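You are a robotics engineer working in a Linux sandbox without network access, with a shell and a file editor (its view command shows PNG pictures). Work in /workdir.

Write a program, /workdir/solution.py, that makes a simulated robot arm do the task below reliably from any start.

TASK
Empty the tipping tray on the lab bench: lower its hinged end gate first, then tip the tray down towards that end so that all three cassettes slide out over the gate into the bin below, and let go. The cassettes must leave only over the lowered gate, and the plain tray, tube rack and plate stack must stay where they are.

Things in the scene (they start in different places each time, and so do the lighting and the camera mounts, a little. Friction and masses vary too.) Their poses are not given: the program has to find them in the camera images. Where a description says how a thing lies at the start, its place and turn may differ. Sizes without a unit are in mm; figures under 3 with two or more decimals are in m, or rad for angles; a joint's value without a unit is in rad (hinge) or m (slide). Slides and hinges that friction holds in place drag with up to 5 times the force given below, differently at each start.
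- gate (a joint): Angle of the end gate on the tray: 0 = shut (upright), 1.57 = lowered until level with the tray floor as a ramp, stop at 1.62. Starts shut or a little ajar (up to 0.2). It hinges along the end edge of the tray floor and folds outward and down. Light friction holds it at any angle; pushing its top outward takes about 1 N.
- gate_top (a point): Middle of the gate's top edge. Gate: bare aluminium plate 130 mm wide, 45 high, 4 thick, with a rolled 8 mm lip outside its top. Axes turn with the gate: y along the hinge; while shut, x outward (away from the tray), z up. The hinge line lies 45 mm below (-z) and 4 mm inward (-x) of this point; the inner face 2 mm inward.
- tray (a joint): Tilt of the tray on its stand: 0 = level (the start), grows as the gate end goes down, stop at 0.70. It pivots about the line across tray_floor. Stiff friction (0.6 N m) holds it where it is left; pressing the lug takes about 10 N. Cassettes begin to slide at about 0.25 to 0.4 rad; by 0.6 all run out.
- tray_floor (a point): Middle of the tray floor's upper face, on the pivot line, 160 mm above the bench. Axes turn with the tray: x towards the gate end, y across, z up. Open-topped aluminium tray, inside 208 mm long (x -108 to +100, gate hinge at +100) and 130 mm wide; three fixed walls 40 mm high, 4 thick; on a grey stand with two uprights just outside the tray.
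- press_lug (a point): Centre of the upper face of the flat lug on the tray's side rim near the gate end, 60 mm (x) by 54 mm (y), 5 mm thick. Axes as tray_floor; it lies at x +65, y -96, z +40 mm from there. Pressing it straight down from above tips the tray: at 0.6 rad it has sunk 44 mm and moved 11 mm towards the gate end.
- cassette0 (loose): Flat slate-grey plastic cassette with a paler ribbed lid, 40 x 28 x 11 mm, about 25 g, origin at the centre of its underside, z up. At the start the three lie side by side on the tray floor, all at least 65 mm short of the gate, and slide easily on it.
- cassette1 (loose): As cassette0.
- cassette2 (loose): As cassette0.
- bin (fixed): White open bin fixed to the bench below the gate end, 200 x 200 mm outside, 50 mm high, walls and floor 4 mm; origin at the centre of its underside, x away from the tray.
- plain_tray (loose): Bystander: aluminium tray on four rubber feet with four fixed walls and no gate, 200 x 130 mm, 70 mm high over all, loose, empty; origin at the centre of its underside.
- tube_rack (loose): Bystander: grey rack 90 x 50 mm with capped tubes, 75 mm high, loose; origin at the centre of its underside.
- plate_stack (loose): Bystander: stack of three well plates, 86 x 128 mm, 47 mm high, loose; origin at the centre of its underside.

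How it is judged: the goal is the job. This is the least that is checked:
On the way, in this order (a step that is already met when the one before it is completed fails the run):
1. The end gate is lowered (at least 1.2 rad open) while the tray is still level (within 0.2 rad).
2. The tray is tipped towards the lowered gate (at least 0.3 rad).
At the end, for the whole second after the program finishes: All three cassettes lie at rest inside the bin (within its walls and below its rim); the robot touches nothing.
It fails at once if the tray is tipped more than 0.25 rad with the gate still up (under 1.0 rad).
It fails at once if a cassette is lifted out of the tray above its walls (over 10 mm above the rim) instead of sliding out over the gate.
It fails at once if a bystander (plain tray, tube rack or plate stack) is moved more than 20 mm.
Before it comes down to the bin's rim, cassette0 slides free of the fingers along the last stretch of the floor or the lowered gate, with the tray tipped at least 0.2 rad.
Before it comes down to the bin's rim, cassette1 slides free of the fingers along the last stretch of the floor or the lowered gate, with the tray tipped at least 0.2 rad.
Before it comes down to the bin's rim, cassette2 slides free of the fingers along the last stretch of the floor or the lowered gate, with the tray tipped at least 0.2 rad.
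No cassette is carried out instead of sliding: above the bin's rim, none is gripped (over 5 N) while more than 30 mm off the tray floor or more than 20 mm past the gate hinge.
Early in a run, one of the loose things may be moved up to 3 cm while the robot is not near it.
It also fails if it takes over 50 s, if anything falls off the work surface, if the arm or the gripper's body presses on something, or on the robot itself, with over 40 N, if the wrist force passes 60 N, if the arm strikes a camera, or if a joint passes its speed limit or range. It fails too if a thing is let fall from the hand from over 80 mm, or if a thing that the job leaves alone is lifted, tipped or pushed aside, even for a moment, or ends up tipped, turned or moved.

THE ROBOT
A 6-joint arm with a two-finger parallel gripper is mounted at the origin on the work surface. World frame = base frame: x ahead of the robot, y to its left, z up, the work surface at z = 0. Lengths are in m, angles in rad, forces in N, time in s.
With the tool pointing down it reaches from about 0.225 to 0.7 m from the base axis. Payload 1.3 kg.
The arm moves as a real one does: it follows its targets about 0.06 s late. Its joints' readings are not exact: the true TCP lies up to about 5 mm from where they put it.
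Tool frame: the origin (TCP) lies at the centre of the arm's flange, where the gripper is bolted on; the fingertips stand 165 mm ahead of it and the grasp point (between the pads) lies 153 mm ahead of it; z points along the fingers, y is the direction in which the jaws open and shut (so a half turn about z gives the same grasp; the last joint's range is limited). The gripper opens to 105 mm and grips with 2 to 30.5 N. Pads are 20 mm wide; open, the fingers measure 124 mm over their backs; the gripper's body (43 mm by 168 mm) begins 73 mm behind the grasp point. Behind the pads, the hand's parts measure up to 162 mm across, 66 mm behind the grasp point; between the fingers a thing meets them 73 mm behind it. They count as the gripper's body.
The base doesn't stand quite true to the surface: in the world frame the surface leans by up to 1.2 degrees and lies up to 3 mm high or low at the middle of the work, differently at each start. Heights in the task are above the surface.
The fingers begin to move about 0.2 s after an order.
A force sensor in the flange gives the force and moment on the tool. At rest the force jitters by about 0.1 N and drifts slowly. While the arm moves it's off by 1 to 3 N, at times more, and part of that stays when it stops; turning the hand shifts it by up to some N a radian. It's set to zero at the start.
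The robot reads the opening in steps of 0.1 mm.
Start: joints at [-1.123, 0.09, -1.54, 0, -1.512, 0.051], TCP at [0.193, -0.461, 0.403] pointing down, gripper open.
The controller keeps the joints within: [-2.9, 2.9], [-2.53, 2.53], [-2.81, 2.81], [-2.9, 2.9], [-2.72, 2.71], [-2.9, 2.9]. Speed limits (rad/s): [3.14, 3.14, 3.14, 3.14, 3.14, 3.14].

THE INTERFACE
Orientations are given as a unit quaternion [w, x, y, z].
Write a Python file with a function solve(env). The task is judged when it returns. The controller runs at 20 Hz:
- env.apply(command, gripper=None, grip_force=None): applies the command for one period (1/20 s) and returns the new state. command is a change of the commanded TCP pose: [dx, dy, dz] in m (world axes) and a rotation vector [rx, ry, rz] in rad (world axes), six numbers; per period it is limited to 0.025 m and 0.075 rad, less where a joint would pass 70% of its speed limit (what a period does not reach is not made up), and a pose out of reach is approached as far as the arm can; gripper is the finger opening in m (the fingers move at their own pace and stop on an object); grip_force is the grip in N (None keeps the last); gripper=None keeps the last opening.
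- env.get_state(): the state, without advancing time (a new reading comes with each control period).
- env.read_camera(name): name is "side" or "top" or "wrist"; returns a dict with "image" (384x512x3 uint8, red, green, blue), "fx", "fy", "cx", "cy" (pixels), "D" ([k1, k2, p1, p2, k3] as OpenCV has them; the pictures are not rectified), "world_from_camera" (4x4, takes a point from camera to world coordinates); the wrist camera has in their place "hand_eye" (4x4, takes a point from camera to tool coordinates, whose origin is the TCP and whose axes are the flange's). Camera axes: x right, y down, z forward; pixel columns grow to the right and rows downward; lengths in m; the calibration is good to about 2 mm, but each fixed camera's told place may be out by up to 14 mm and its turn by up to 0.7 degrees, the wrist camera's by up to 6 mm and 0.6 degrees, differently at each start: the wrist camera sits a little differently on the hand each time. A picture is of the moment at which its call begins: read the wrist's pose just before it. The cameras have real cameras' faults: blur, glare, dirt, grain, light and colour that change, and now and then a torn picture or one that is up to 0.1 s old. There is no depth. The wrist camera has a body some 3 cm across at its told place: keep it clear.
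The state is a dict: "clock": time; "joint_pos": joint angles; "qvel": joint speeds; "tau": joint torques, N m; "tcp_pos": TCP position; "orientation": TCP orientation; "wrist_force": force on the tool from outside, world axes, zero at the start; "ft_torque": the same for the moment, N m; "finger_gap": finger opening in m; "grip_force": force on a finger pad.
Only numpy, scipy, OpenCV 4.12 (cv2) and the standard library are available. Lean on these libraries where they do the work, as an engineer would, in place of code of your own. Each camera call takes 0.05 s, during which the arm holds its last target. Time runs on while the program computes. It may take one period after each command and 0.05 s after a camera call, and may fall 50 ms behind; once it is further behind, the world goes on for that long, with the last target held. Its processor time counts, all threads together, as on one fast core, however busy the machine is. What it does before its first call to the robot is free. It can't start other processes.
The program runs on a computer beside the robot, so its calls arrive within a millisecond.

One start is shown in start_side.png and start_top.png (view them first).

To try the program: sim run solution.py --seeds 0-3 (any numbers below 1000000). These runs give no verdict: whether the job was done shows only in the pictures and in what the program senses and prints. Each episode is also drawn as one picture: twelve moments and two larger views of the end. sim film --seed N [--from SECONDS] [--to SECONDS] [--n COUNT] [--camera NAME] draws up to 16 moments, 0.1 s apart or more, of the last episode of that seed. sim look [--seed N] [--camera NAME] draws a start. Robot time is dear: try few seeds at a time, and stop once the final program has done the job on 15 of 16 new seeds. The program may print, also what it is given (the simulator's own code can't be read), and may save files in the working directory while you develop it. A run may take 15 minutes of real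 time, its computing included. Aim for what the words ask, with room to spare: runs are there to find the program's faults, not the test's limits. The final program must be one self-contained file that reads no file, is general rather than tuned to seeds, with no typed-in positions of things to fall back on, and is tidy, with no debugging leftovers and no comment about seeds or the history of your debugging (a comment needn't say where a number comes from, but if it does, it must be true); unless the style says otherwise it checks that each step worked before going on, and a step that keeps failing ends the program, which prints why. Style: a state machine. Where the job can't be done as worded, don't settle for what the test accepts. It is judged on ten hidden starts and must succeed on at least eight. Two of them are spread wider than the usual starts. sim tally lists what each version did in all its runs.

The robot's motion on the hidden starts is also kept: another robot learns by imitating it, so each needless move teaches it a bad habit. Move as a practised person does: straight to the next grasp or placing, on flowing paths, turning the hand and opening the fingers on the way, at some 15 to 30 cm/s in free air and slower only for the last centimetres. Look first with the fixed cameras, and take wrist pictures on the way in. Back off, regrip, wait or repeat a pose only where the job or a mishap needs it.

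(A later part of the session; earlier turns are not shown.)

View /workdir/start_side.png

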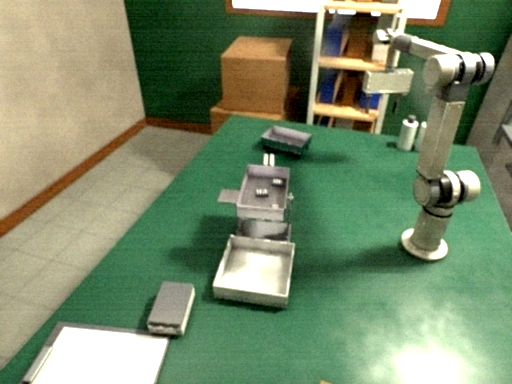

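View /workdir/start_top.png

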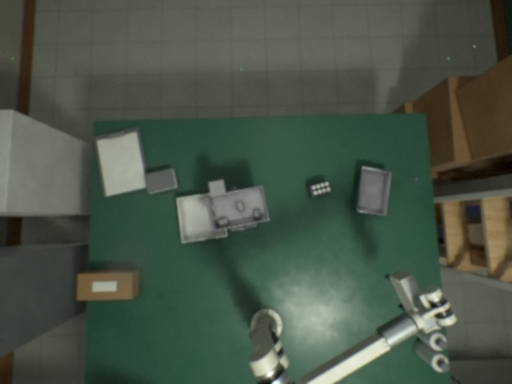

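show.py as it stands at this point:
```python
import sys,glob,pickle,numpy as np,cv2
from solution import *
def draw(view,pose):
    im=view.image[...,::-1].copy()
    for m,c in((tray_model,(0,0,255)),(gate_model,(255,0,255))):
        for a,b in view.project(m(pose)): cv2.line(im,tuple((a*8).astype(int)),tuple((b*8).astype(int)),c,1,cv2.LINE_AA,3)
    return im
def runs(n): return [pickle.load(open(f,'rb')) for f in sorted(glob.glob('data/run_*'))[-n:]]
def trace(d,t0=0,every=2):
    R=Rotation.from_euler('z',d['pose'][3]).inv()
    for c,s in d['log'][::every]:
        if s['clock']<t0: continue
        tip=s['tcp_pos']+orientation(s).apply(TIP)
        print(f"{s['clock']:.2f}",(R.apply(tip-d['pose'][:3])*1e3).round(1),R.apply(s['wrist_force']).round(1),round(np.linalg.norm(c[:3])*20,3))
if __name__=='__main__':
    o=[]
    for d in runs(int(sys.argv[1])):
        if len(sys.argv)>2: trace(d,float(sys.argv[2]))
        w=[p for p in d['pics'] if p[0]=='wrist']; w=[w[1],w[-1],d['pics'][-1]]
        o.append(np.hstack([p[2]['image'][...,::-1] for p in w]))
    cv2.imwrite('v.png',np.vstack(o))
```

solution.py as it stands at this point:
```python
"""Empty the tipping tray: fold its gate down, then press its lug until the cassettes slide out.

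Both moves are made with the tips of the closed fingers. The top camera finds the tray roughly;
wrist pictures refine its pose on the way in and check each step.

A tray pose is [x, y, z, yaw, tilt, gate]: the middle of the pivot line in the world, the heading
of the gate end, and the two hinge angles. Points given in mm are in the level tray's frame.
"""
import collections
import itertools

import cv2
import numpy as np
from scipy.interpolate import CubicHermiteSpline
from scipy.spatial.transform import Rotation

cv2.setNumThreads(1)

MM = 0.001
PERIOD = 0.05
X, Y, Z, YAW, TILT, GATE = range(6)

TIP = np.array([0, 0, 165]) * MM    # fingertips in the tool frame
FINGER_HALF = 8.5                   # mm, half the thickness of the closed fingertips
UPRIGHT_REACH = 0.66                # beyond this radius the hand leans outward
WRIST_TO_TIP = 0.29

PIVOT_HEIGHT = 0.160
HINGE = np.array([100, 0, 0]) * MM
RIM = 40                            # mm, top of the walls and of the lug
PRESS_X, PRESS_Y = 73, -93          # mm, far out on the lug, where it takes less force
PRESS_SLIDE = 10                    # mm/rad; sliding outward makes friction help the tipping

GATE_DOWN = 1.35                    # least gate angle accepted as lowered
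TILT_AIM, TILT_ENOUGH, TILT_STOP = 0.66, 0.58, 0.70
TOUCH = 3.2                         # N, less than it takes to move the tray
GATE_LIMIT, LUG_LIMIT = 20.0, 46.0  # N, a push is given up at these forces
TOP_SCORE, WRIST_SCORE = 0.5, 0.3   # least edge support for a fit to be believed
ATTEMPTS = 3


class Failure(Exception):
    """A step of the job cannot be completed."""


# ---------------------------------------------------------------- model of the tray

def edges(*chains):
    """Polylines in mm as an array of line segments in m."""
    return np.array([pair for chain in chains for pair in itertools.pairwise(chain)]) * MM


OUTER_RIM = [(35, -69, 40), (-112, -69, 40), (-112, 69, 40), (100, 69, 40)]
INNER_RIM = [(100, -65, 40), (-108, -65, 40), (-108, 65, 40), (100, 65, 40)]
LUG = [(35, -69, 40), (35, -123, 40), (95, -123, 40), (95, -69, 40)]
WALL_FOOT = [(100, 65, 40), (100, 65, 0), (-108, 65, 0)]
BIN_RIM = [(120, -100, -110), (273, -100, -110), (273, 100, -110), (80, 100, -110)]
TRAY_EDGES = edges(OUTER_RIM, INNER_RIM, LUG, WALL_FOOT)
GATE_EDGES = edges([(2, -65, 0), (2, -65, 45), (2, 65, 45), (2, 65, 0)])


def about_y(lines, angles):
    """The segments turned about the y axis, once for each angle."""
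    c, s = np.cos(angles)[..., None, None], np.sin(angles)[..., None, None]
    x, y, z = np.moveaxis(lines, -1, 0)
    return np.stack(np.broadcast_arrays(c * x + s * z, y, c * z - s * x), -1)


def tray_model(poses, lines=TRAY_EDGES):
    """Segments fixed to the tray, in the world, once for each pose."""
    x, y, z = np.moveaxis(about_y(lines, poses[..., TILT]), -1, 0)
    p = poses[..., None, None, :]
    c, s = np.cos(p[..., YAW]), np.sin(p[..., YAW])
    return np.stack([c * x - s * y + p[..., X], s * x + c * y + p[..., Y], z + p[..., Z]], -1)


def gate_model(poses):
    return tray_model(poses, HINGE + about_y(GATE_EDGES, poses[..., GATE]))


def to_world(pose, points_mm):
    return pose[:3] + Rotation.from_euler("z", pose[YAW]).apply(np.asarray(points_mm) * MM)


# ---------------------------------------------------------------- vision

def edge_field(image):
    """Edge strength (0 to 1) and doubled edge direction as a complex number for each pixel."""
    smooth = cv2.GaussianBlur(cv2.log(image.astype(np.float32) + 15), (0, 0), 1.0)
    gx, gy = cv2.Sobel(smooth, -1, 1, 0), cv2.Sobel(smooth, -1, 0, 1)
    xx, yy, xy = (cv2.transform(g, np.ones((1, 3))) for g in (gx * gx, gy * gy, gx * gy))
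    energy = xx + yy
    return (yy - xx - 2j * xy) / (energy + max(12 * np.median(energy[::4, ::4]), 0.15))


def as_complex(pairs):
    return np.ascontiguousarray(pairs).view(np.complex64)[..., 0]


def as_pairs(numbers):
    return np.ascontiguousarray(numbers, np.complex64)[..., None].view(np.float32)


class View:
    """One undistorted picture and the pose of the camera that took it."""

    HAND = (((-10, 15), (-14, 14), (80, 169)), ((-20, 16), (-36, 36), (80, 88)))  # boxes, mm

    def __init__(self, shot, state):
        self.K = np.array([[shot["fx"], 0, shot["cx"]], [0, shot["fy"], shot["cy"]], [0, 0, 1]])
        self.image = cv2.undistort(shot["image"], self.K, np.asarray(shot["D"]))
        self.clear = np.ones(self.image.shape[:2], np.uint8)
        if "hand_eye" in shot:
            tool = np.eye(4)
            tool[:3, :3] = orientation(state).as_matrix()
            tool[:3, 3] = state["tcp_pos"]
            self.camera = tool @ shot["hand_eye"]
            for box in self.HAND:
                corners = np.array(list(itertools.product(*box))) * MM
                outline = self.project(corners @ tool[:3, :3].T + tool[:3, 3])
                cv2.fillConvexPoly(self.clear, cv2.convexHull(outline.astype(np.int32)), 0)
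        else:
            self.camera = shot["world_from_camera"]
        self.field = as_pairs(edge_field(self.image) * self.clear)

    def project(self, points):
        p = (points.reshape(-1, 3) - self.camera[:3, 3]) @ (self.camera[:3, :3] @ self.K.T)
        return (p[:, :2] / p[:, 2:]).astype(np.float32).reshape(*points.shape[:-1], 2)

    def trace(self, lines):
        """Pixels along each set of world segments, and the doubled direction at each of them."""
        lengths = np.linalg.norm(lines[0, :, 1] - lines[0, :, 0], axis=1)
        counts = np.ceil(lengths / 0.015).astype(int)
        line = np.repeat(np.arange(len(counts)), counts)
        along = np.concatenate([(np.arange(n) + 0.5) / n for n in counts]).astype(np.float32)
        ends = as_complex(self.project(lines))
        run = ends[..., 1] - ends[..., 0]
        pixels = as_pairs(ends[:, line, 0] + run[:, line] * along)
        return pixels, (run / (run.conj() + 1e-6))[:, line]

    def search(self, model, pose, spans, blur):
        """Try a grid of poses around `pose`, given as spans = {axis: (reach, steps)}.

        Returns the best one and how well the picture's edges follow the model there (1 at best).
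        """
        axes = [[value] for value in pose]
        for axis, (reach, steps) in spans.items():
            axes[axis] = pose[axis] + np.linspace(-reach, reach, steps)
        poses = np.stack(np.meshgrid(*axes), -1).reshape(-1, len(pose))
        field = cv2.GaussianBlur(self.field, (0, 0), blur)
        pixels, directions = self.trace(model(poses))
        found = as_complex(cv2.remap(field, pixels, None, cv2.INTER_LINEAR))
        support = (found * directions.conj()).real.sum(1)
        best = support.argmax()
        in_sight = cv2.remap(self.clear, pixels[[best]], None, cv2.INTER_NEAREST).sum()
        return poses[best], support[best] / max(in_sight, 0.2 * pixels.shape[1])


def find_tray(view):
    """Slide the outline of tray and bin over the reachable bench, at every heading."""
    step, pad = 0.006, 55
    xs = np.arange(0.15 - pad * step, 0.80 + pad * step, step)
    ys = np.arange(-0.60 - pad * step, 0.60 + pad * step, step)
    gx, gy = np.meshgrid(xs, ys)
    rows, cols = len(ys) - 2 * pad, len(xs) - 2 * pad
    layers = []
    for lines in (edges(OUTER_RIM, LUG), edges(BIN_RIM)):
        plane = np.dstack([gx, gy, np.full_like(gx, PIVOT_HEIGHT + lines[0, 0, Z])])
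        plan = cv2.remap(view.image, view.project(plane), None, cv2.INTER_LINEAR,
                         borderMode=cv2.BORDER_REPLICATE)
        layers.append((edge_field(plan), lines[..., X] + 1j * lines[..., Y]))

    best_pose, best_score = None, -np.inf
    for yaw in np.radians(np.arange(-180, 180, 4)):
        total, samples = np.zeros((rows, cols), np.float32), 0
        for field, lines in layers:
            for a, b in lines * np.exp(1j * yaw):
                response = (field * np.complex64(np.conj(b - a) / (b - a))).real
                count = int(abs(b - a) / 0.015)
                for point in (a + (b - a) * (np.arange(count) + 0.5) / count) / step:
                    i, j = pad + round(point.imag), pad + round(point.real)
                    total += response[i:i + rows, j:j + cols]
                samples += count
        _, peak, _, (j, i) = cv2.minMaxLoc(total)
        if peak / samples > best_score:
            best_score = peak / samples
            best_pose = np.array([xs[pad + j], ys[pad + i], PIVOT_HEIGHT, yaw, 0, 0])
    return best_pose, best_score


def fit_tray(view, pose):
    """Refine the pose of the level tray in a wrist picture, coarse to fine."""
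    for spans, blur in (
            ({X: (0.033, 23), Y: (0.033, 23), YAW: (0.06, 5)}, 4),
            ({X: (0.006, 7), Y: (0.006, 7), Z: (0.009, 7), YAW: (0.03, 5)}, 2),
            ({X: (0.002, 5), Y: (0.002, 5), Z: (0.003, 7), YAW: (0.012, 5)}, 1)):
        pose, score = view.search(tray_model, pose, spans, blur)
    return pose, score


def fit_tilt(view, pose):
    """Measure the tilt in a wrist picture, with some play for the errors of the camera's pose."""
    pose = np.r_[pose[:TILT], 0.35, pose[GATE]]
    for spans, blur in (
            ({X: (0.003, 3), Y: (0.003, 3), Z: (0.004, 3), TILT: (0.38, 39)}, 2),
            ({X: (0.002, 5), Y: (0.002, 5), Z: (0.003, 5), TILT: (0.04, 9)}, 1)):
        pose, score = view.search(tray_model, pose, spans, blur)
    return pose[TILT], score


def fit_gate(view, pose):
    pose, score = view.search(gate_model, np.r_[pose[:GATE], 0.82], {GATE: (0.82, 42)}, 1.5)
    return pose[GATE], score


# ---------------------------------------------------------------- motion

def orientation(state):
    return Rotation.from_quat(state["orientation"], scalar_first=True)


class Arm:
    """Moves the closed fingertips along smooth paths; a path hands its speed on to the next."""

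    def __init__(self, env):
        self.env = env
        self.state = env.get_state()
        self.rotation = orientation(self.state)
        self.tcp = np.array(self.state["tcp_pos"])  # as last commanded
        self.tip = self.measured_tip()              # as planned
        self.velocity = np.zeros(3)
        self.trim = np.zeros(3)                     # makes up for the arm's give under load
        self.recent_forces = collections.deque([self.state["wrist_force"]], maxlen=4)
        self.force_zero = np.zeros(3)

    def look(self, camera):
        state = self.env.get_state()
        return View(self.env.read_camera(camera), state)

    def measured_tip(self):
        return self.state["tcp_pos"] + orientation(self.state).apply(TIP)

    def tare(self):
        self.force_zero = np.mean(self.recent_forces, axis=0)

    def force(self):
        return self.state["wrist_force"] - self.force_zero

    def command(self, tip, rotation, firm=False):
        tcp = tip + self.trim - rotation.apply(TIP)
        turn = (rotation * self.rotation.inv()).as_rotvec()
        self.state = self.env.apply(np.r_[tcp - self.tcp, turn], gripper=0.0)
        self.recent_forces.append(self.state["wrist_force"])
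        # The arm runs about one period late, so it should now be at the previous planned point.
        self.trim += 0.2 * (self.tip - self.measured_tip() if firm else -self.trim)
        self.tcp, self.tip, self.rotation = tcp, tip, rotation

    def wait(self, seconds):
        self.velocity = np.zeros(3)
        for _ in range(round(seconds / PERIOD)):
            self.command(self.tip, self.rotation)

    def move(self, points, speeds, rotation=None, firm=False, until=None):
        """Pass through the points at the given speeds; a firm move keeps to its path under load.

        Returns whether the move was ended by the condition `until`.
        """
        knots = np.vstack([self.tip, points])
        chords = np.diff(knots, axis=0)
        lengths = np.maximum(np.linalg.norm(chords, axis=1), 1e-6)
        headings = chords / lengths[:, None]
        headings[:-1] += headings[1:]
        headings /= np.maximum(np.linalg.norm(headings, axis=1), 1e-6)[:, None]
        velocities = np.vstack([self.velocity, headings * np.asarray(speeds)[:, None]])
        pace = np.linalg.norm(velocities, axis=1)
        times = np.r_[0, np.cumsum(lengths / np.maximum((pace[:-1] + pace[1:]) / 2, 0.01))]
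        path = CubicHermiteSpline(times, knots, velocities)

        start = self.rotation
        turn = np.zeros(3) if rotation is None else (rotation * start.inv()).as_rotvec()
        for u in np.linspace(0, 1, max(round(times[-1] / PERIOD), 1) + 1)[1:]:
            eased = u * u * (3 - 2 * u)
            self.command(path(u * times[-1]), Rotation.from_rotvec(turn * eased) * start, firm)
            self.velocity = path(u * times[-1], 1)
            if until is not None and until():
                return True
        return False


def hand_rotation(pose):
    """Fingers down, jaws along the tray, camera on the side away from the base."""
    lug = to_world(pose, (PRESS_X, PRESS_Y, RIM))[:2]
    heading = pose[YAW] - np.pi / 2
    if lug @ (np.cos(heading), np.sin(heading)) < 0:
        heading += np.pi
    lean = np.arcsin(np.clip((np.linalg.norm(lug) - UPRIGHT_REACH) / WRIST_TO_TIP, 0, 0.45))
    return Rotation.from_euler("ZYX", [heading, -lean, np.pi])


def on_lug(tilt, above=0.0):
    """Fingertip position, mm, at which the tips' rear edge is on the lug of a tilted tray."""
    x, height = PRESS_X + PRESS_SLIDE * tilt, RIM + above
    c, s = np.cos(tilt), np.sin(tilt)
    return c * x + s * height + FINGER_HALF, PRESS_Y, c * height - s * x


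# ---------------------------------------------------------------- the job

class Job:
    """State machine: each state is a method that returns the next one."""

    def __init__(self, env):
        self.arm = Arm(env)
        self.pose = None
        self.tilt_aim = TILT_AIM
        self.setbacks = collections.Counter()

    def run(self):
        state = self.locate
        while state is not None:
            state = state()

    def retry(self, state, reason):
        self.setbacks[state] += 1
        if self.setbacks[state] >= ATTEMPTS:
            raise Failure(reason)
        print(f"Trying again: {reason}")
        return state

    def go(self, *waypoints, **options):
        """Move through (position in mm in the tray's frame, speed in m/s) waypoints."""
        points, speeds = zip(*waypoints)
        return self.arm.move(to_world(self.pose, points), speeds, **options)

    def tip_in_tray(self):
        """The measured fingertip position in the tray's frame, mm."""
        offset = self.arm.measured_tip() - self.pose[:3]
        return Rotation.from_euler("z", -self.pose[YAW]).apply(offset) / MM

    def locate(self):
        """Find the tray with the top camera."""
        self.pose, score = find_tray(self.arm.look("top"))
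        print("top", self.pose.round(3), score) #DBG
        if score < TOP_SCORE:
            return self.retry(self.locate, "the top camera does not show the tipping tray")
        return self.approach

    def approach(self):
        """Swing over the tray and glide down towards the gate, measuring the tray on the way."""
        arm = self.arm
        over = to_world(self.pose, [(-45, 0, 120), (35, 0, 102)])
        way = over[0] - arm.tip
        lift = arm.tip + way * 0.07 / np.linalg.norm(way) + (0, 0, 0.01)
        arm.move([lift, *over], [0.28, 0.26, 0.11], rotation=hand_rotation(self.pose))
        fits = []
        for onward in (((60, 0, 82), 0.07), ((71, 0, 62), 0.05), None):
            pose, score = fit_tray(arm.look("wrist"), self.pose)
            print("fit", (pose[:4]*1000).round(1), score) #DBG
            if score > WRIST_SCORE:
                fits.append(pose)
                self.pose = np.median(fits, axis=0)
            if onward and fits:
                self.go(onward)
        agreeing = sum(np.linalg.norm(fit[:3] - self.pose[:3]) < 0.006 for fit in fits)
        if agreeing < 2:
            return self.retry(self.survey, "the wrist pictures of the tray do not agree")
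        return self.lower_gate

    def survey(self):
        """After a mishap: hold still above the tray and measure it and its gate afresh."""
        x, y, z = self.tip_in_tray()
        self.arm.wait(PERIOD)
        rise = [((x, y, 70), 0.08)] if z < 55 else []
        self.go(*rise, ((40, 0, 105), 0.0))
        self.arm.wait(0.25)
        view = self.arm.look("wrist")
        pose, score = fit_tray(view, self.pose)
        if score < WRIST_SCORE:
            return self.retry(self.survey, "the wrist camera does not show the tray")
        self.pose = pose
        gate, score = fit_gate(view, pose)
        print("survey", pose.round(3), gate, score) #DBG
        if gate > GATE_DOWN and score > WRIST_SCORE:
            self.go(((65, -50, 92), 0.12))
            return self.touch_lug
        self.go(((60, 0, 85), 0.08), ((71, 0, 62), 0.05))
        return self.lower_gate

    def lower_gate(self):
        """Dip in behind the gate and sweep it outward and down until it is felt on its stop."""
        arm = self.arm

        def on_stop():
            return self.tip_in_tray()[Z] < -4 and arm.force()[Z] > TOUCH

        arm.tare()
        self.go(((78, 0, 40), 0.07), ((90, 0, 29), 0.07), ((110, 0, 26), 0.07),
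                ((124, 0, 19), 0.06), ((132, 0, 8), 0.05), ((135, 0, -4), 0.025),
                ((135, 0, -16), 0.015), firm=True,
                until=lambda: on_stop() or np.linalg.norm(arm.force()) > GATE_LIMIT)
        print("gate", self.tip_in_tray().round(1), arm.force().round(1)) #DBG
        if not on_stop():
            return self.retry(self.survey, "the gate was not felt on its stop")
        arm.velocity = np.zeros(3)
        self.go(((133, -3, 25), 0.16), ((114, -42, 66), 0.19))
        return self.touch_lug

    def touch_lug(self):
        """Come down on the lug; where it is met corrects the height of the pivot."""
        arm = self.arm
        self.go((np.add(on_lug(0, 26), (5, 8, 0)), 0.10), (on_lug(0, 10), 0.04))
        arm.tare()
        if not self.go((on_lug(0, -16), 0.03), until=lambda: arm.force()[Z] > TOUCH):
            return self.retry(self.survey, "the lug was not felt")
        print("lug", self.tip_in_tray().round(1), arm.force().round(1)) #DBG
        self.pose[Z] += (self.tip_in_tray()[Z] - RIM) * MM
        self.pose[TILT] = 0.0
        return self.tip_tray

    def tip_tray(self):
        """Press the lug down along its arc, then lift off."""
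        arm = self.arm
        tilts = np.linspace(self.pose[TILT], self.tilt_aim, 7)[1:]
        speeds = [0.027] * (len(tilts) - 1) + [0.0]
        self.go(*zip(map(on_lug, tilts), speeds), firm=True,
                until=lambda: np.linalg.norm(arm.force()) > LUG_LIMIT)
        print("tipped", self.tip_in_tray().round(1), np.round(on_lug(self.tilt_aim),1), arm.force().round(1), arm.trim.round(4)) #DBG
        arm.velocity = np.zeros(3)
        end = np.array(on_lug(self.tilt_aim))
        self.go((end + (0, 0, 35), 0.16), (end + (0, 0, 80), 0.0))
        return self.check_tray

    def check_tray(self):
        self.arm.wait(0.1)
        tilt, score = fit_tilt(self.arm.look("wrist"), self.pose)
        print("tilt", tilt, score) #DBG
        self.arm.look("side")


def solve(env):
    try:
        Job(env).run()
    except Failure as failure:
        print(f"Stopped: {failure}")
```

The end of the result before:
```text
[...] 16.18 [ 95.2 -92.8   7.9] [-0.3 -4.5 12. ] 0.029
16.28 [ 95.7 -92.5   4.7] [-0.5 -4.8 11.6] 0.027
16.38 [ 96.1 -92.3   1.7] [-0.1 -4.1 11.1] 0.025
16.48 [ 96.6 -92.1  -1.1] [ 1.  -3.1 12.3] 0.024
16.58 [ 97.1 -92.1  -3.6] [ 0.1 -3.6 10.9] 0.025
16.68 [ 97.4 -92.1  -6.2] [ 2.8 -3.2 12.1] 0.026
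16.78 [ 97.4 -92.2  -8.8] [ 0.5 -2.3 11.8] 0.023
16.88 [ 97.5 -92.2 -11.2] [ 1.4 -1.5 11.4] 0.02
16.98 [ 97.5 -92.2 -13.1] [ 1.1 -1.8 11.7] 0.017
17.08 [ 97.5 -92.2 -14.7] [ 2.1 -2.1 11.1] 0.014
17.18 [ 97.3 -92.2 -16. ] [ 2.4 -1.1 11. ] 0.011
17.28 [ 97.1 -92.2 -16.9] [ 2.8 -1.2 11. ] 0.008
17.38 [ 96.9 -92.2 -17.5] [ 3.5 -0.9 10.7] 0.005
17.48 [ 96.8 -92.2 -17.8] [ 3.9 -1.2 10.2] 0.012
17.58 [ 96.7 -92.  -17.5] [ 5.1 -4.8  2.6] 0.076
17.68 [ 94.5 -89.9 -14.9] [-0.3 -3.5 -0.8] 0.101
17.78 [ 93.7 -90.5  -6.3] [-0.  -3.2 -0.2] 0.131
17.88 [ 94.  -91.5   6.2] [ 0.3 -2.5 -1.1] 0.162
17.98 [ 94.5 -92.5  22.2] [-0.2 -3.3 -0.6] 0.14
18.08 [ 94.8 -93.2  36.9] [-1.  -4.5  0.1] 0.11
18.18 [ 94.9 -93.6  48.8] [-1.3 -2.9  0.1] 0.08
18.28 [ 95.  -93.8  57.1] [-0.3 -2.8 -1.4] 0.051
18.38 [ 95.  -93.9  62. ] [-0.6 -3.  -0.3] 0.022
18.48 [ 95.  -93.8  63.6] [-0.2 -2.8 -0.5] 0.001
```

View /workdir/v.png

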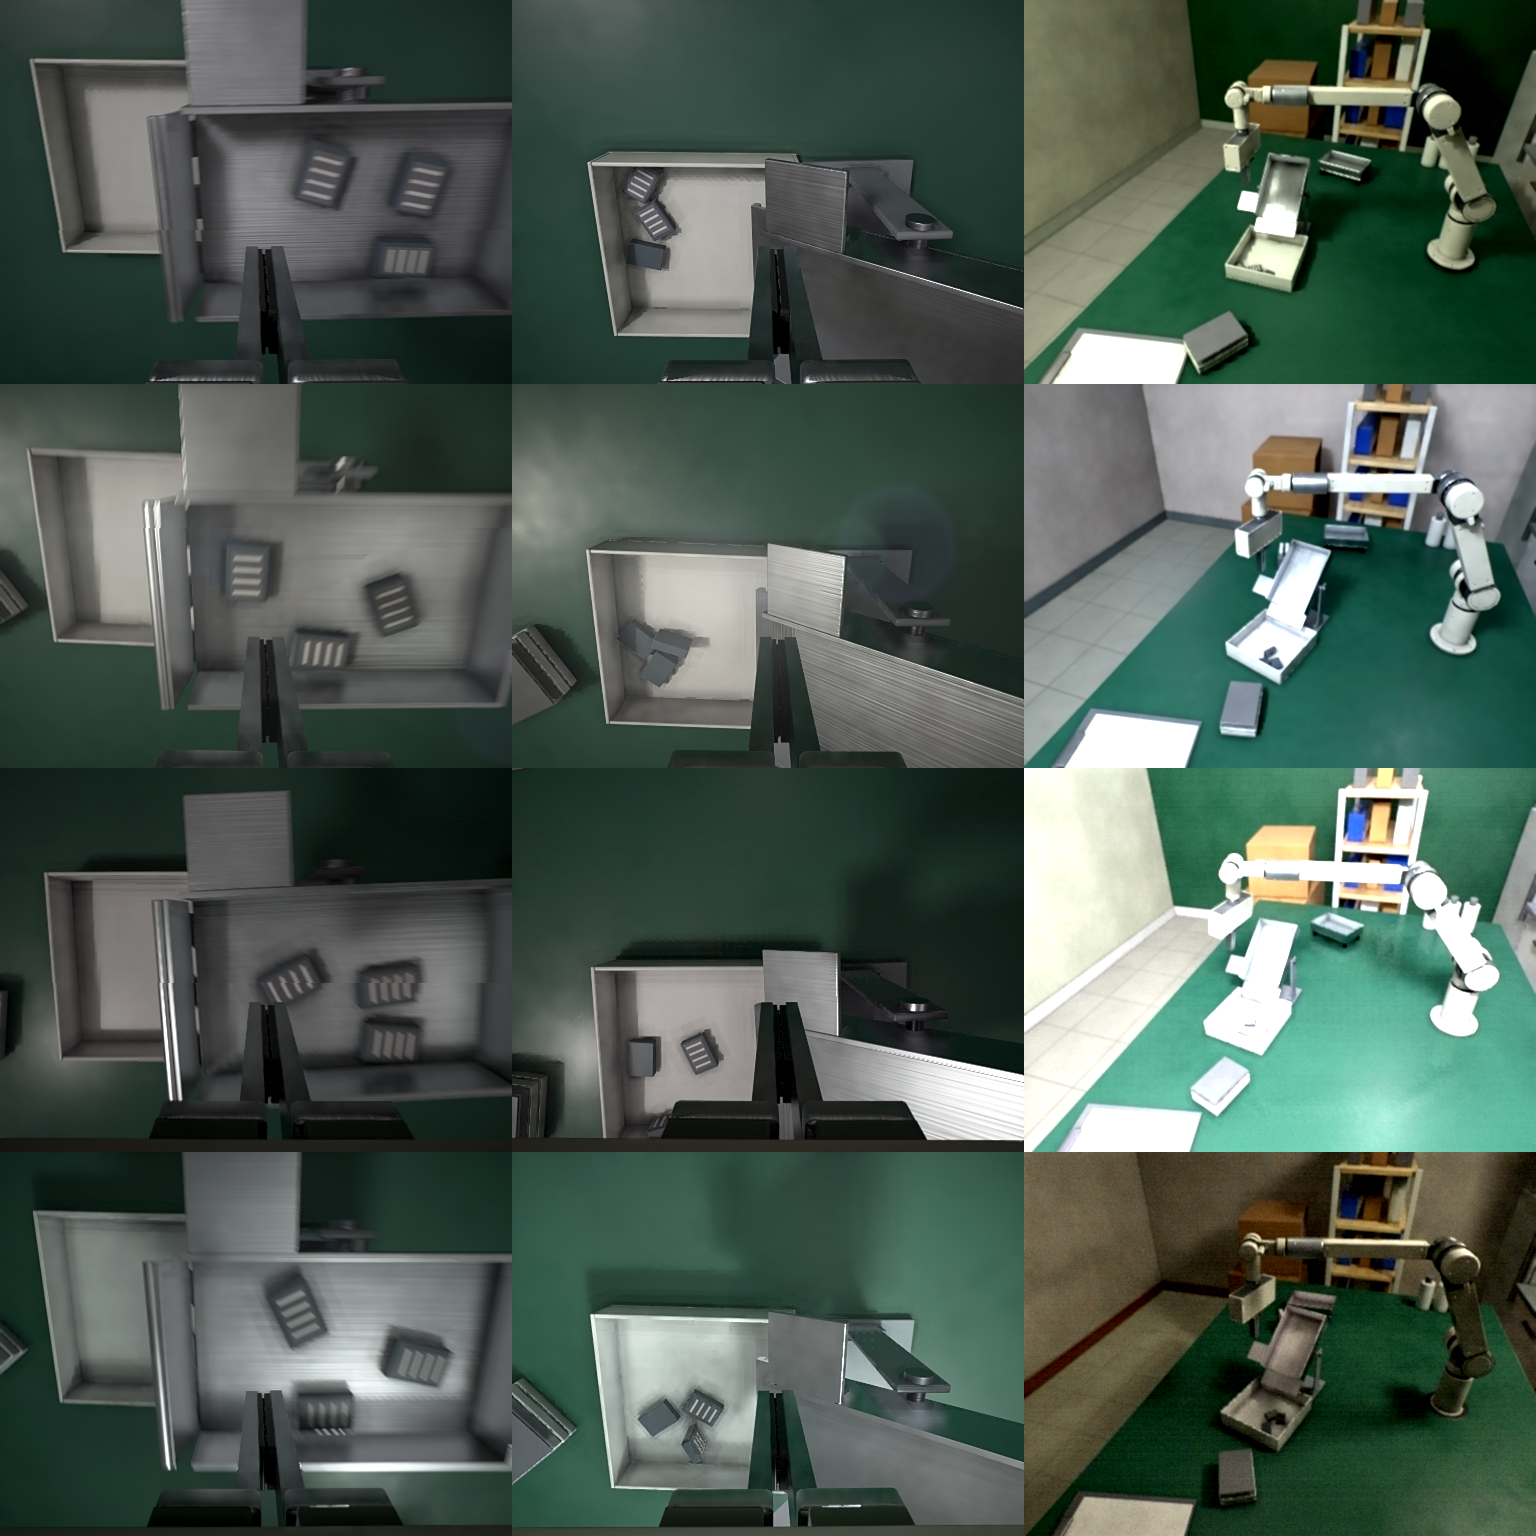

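```bash
cd /workdir; cat > t2.py <<'E'
from show import *
for d in runs(6): print([p[2]['hand_eye'][:3,3].round(4) for p in d['pics'] if p[0]=='wrist'][0], d['pose'].round(3))
d=runs(1)[0];o=[]
for n,s,sh,pose in d['pics'][1:5]:
    v=View(sh,s);p,sc=fit_tray(v,pose);print(pose,p,sc);o.append(cv2.resize(draw(v,p),None,fx=1.5,fy=1.5))
cv2.imwrite('v.png',np.vstack([np.hstack(o[:2]),np.hstack(o[2:])]))
E
python3 t2.py
```

View /workdir/v.png

```text
[ 0.0812 -0.0044  0.02  ] [ 0.508 -0.026  0.162  1.286  0.     0.   ]
[ 0.0812 -0.0044  0.02  ] [5.590e-01 1.000e-03 1.600e-01 1.844e+00 0.000e+00 0.000e+00]
[ 0.0812 -0.0044  0.02  ] [0.546 0.03  0.155 1.624 0.    0.   ]
[ 0.0812 -0.0044  0.02  ] [0.497 0.055 0.153 1.328 0.    0.   ]
[ 0.0812 -0.0044  0.02  ] [0.608 0.016 0.151 1.441 0.    0.   ]
[ 0.0812 -0.0044  0.02  ] [0.501 0.04  0.155 1.326 0.    0.   ]
[0.492      0.042      0.16       1.32645023 0.         0.        ] [0.5        0.037      0.158      1.33245023 0.         0.        ] 0.6872938684670322
[0.5        0.037      0.158      1.33245023 0.         0.        ] [0.509      0.073      0.158      1.33245023 0.         0.        ] 0.4618978163775276
[0.5045     0.055      0.158      1.33245023 0.         0.        ] [0.5035     0.044      0.157      1.28445023 0.         0.        ] 0.597146573274032
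[0.5035     0.044      0.158      1.33245023 0.         0.        ] [0.5005     0.04       0.156      1.32645023 0.         0.        ] 0.719644590865734
```

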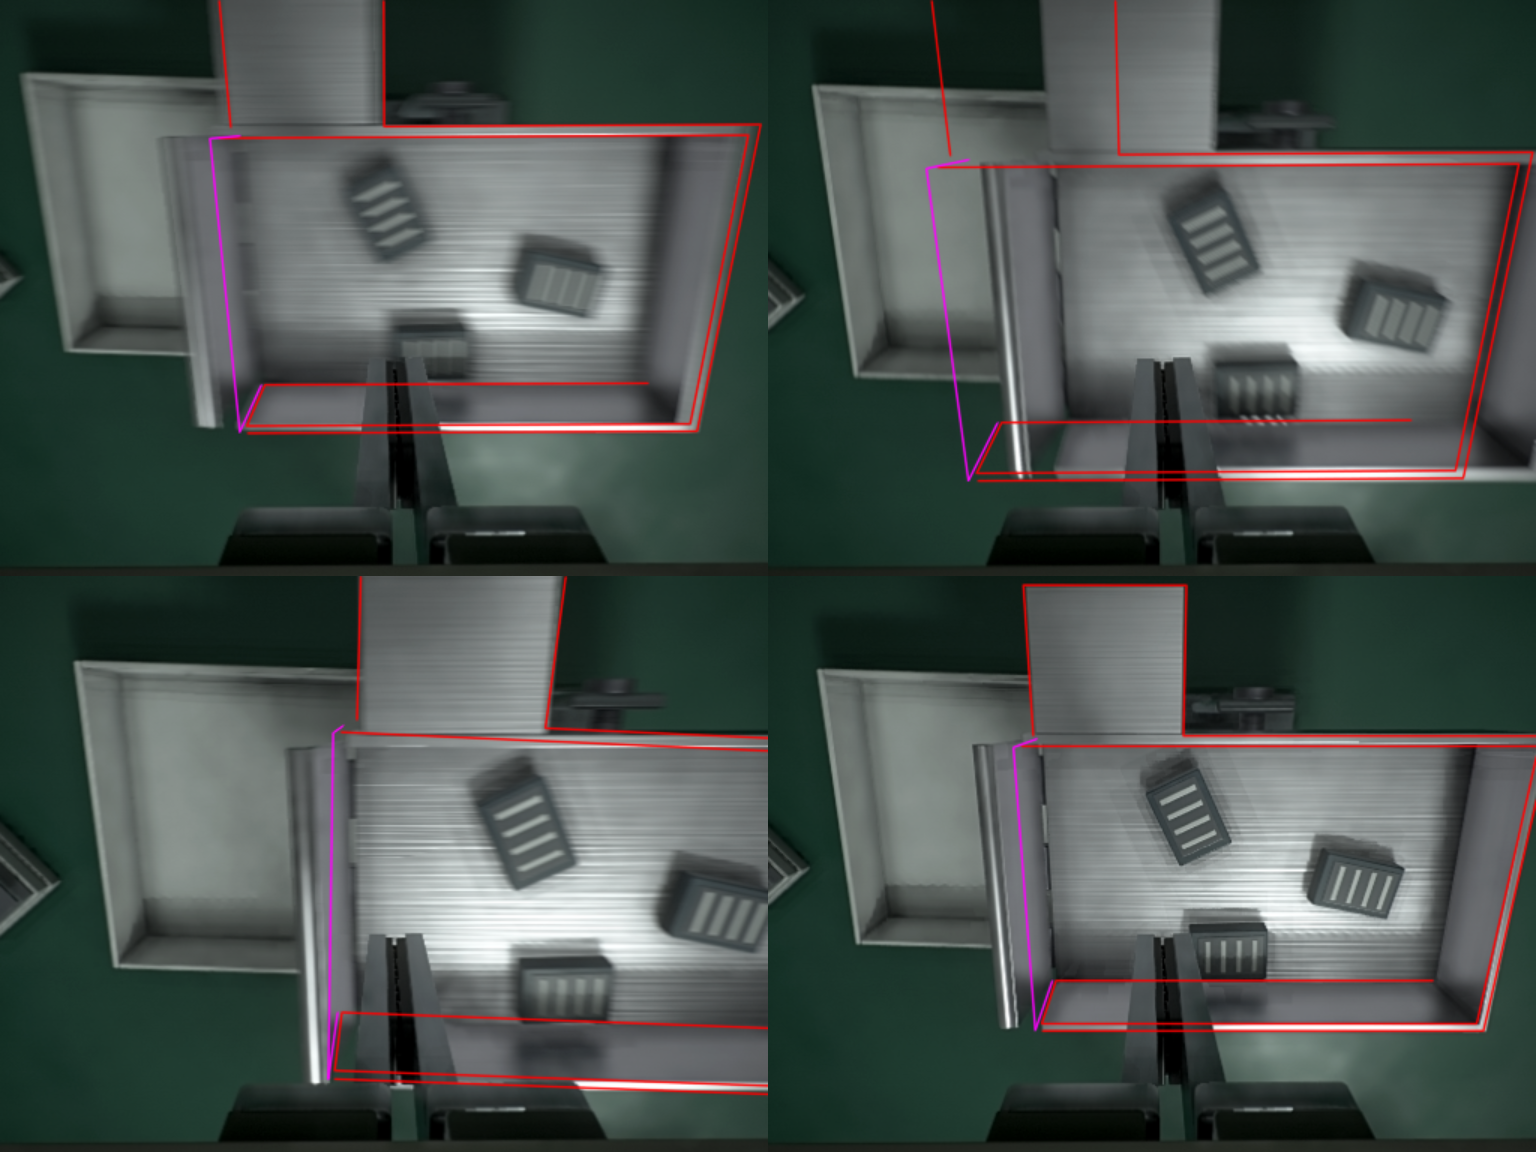

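```bash
cd /workdir; python3 - <<'E'
s=open('solution.py').read()
s=s.replace('''WALL_FOOT = [(100, 65, 40), (100, 65, 0), (-108, 65, 0)]''','''WALL_FOOT = [(100, 65, 40), (100, 65, 0), (-108, 65, 0), (-108, -65, 0)]''')
s=s.replace('TRAY_EDGES = edges(OUTER_RIM, INNER_RIM, LUG, WALL_FOOT)','TRAY_EDGES = edges(OUTER_RIM, INNER_RIM, WALL_FOOT, LUG, LUG)  # the short lug edges count double')
s=s.replace('''def fit_tray(view, pose):
    """Refine the pose of the level tray in a wrist picture, coarse to fine."""
    for spans, blur in (
            ({X: (0.033, 23), Y: (0.033, 23), YAW: (0.06, 5)}, 4),
''','''def fit_tray(view, pose, wide=True):
    """Refine the pose of the level tray in a wrist picture, coarse to fine."""
    shift, turn = ((0.033, 23), (0.06, 5)) if wide else ((0.009, 7), (0.015, 3))
    for spans, blur in (
            ({X: shift, Y: shift, YAW: turn}, 5),
''')
s=s.replace('fit_tray(arm.look("wrist"), self.pose)','fit_tray(arm.look("wrist"), self.pose, wide=not fits)')
open('solution.py','w').write(s)
E
cat > t3.py <<'E'
from show import *
import time
rng=np.random.default_rng(0)
for d in runs(int(sys.argv[1])):
    V=[View(sh,s) for n,s,sh,pose in d['pics'] if n=='wrist'][:3]
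    ref=np.median([fit_tray(v,d['pose'],False)[0] for v in V],0);R=Rotation.from_euler('z',-ref[3])
    for i,v in enumerate(V):
        E=[];t=time.time()
        for k in range(15):
            a=np.array([.028,.028,0,.07,0,0]) if i==0 else np.array([.008,.008,.004,.015,0,0])
            p0=ref+rng.uniform(-1,1,6)*a
            if i==0:p0[2]=.16
            p,sc=fit_tray(v,p0,i==0);E.append(np.r_[R.apply(p[:3]-ref[:3])*1e3,(p[3]-ref[3])*1e3,sc*100])
        E=np.array(E);print(i,np.median(E,0).round(1),'min',E.min(0).round(0),'max',E.max(0).round(0),round((time.time()-t)/15,3))
E
OPENBLAS_NUM_THREADS=1 python3 t3.py 6
```

```text
0 [-1.4  0.4  0.5  5.5 67.7] min [-3. -0. -1.  1. 67.] max [-1.  1.  1.  7. 69.] 0.026
1 [ 0.9  0.2 -0.9 -5.1 68.7] min [ 0. -0. -2. -7. 67.] max [ 1.  1. -0.  1. 69.] 0.02
2 [ 0.5 -0.1 -0.  -1.2 74.2] min [ 0. -1. -1. -6. 72.] max [ 1.  0.  1.  2. 75.] 0.017
0 [ 1.9  0.4  0.   6.3 57. ] min [ 2. -0. -1.  2. 56.] max [ 3.  1.  0.  8. 58.] 0.025
1 [-0.2 -0.3  1.7 -3.1 56.2] min [-1. -1.  1. -6. 55.] max [ 0.  0.  3.  3. 57.] 0.024
2 [-0.5  0.1 -0.3  1.9 64.1] min [-1. -0. -1. -6. 59.] max [ 0.  1.  1.  8. 65.] 0.025
0 [-0.1  0.3  0.1 -1.6 67.6] min [-1. -0. -1. -5. 66.] max [ 3.  1.  2.  3. 68.] 0.027
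1 [-0.3 -0.2 -0.1  1.4 66.2] min [-1. -0. -1. -3. 64.] max [ 1.  0.  1.  6. 67.] 0.017
2 [ 0.1 -0.4  1.2 -2.3 72. ] min [-0. -1.  0. -7. 69.] max [ 1.  0.  2.  8. 73.] 0.023
0 [-4.6 -1.3  2.6  6.8 56.9] min [-5. -2.  2.  3. 56.] max [-4. -1.  3.  9. 58.] 0.028
1 [-0.3  0.   0.4  1.7 59.6] min [ -1.  -4.  -0. -12.  57.] max [ 1.  0.  4.  4. 60.] 0.02
2 [ 0.7 -0.6 -3.1 -3.9 63.7] min [ 0. -1. -4. -7. 59.] max [ 1.  0. -2.  3. 67.] 0.026
0 [-1.3  0.2 -0.7  0.7 57.4] min [-2. -0. -1. -2. 56.] max [-1.  1.  0.  3. 59.] 0.024
1 [ 1.2 -0.2 -3.5 -1.1 62.3] min [ 1. -0. -4. -6. 62.] max [ 2.  0. -3.  1. 64.] 0.016
2 [ 0.3  0.9 -0.5  4.  71.2] min [ -0.   0.  -2. -13.  65.] max [ 2.  1.  0.  9. 73.] 0.019
0 [-2.5  0.5  0.3  2.6 66.8] min [-3.  0.  0. -0. 66.] max [-2.  1.  1.  6. 67.] 0.027
1 [-0.4  0.2 -0.4 -2.3 69. ] min [-1. -0. -1. -7. 68.] max [ 0.  0.  1.  2. 70.] 0.018
2 [-0.1 -0.6  0.5  5.8 72.3] min [-1. -1. -0. -4. 71.] max [ 1. -0.  1. 13. 73.] 0.018
```

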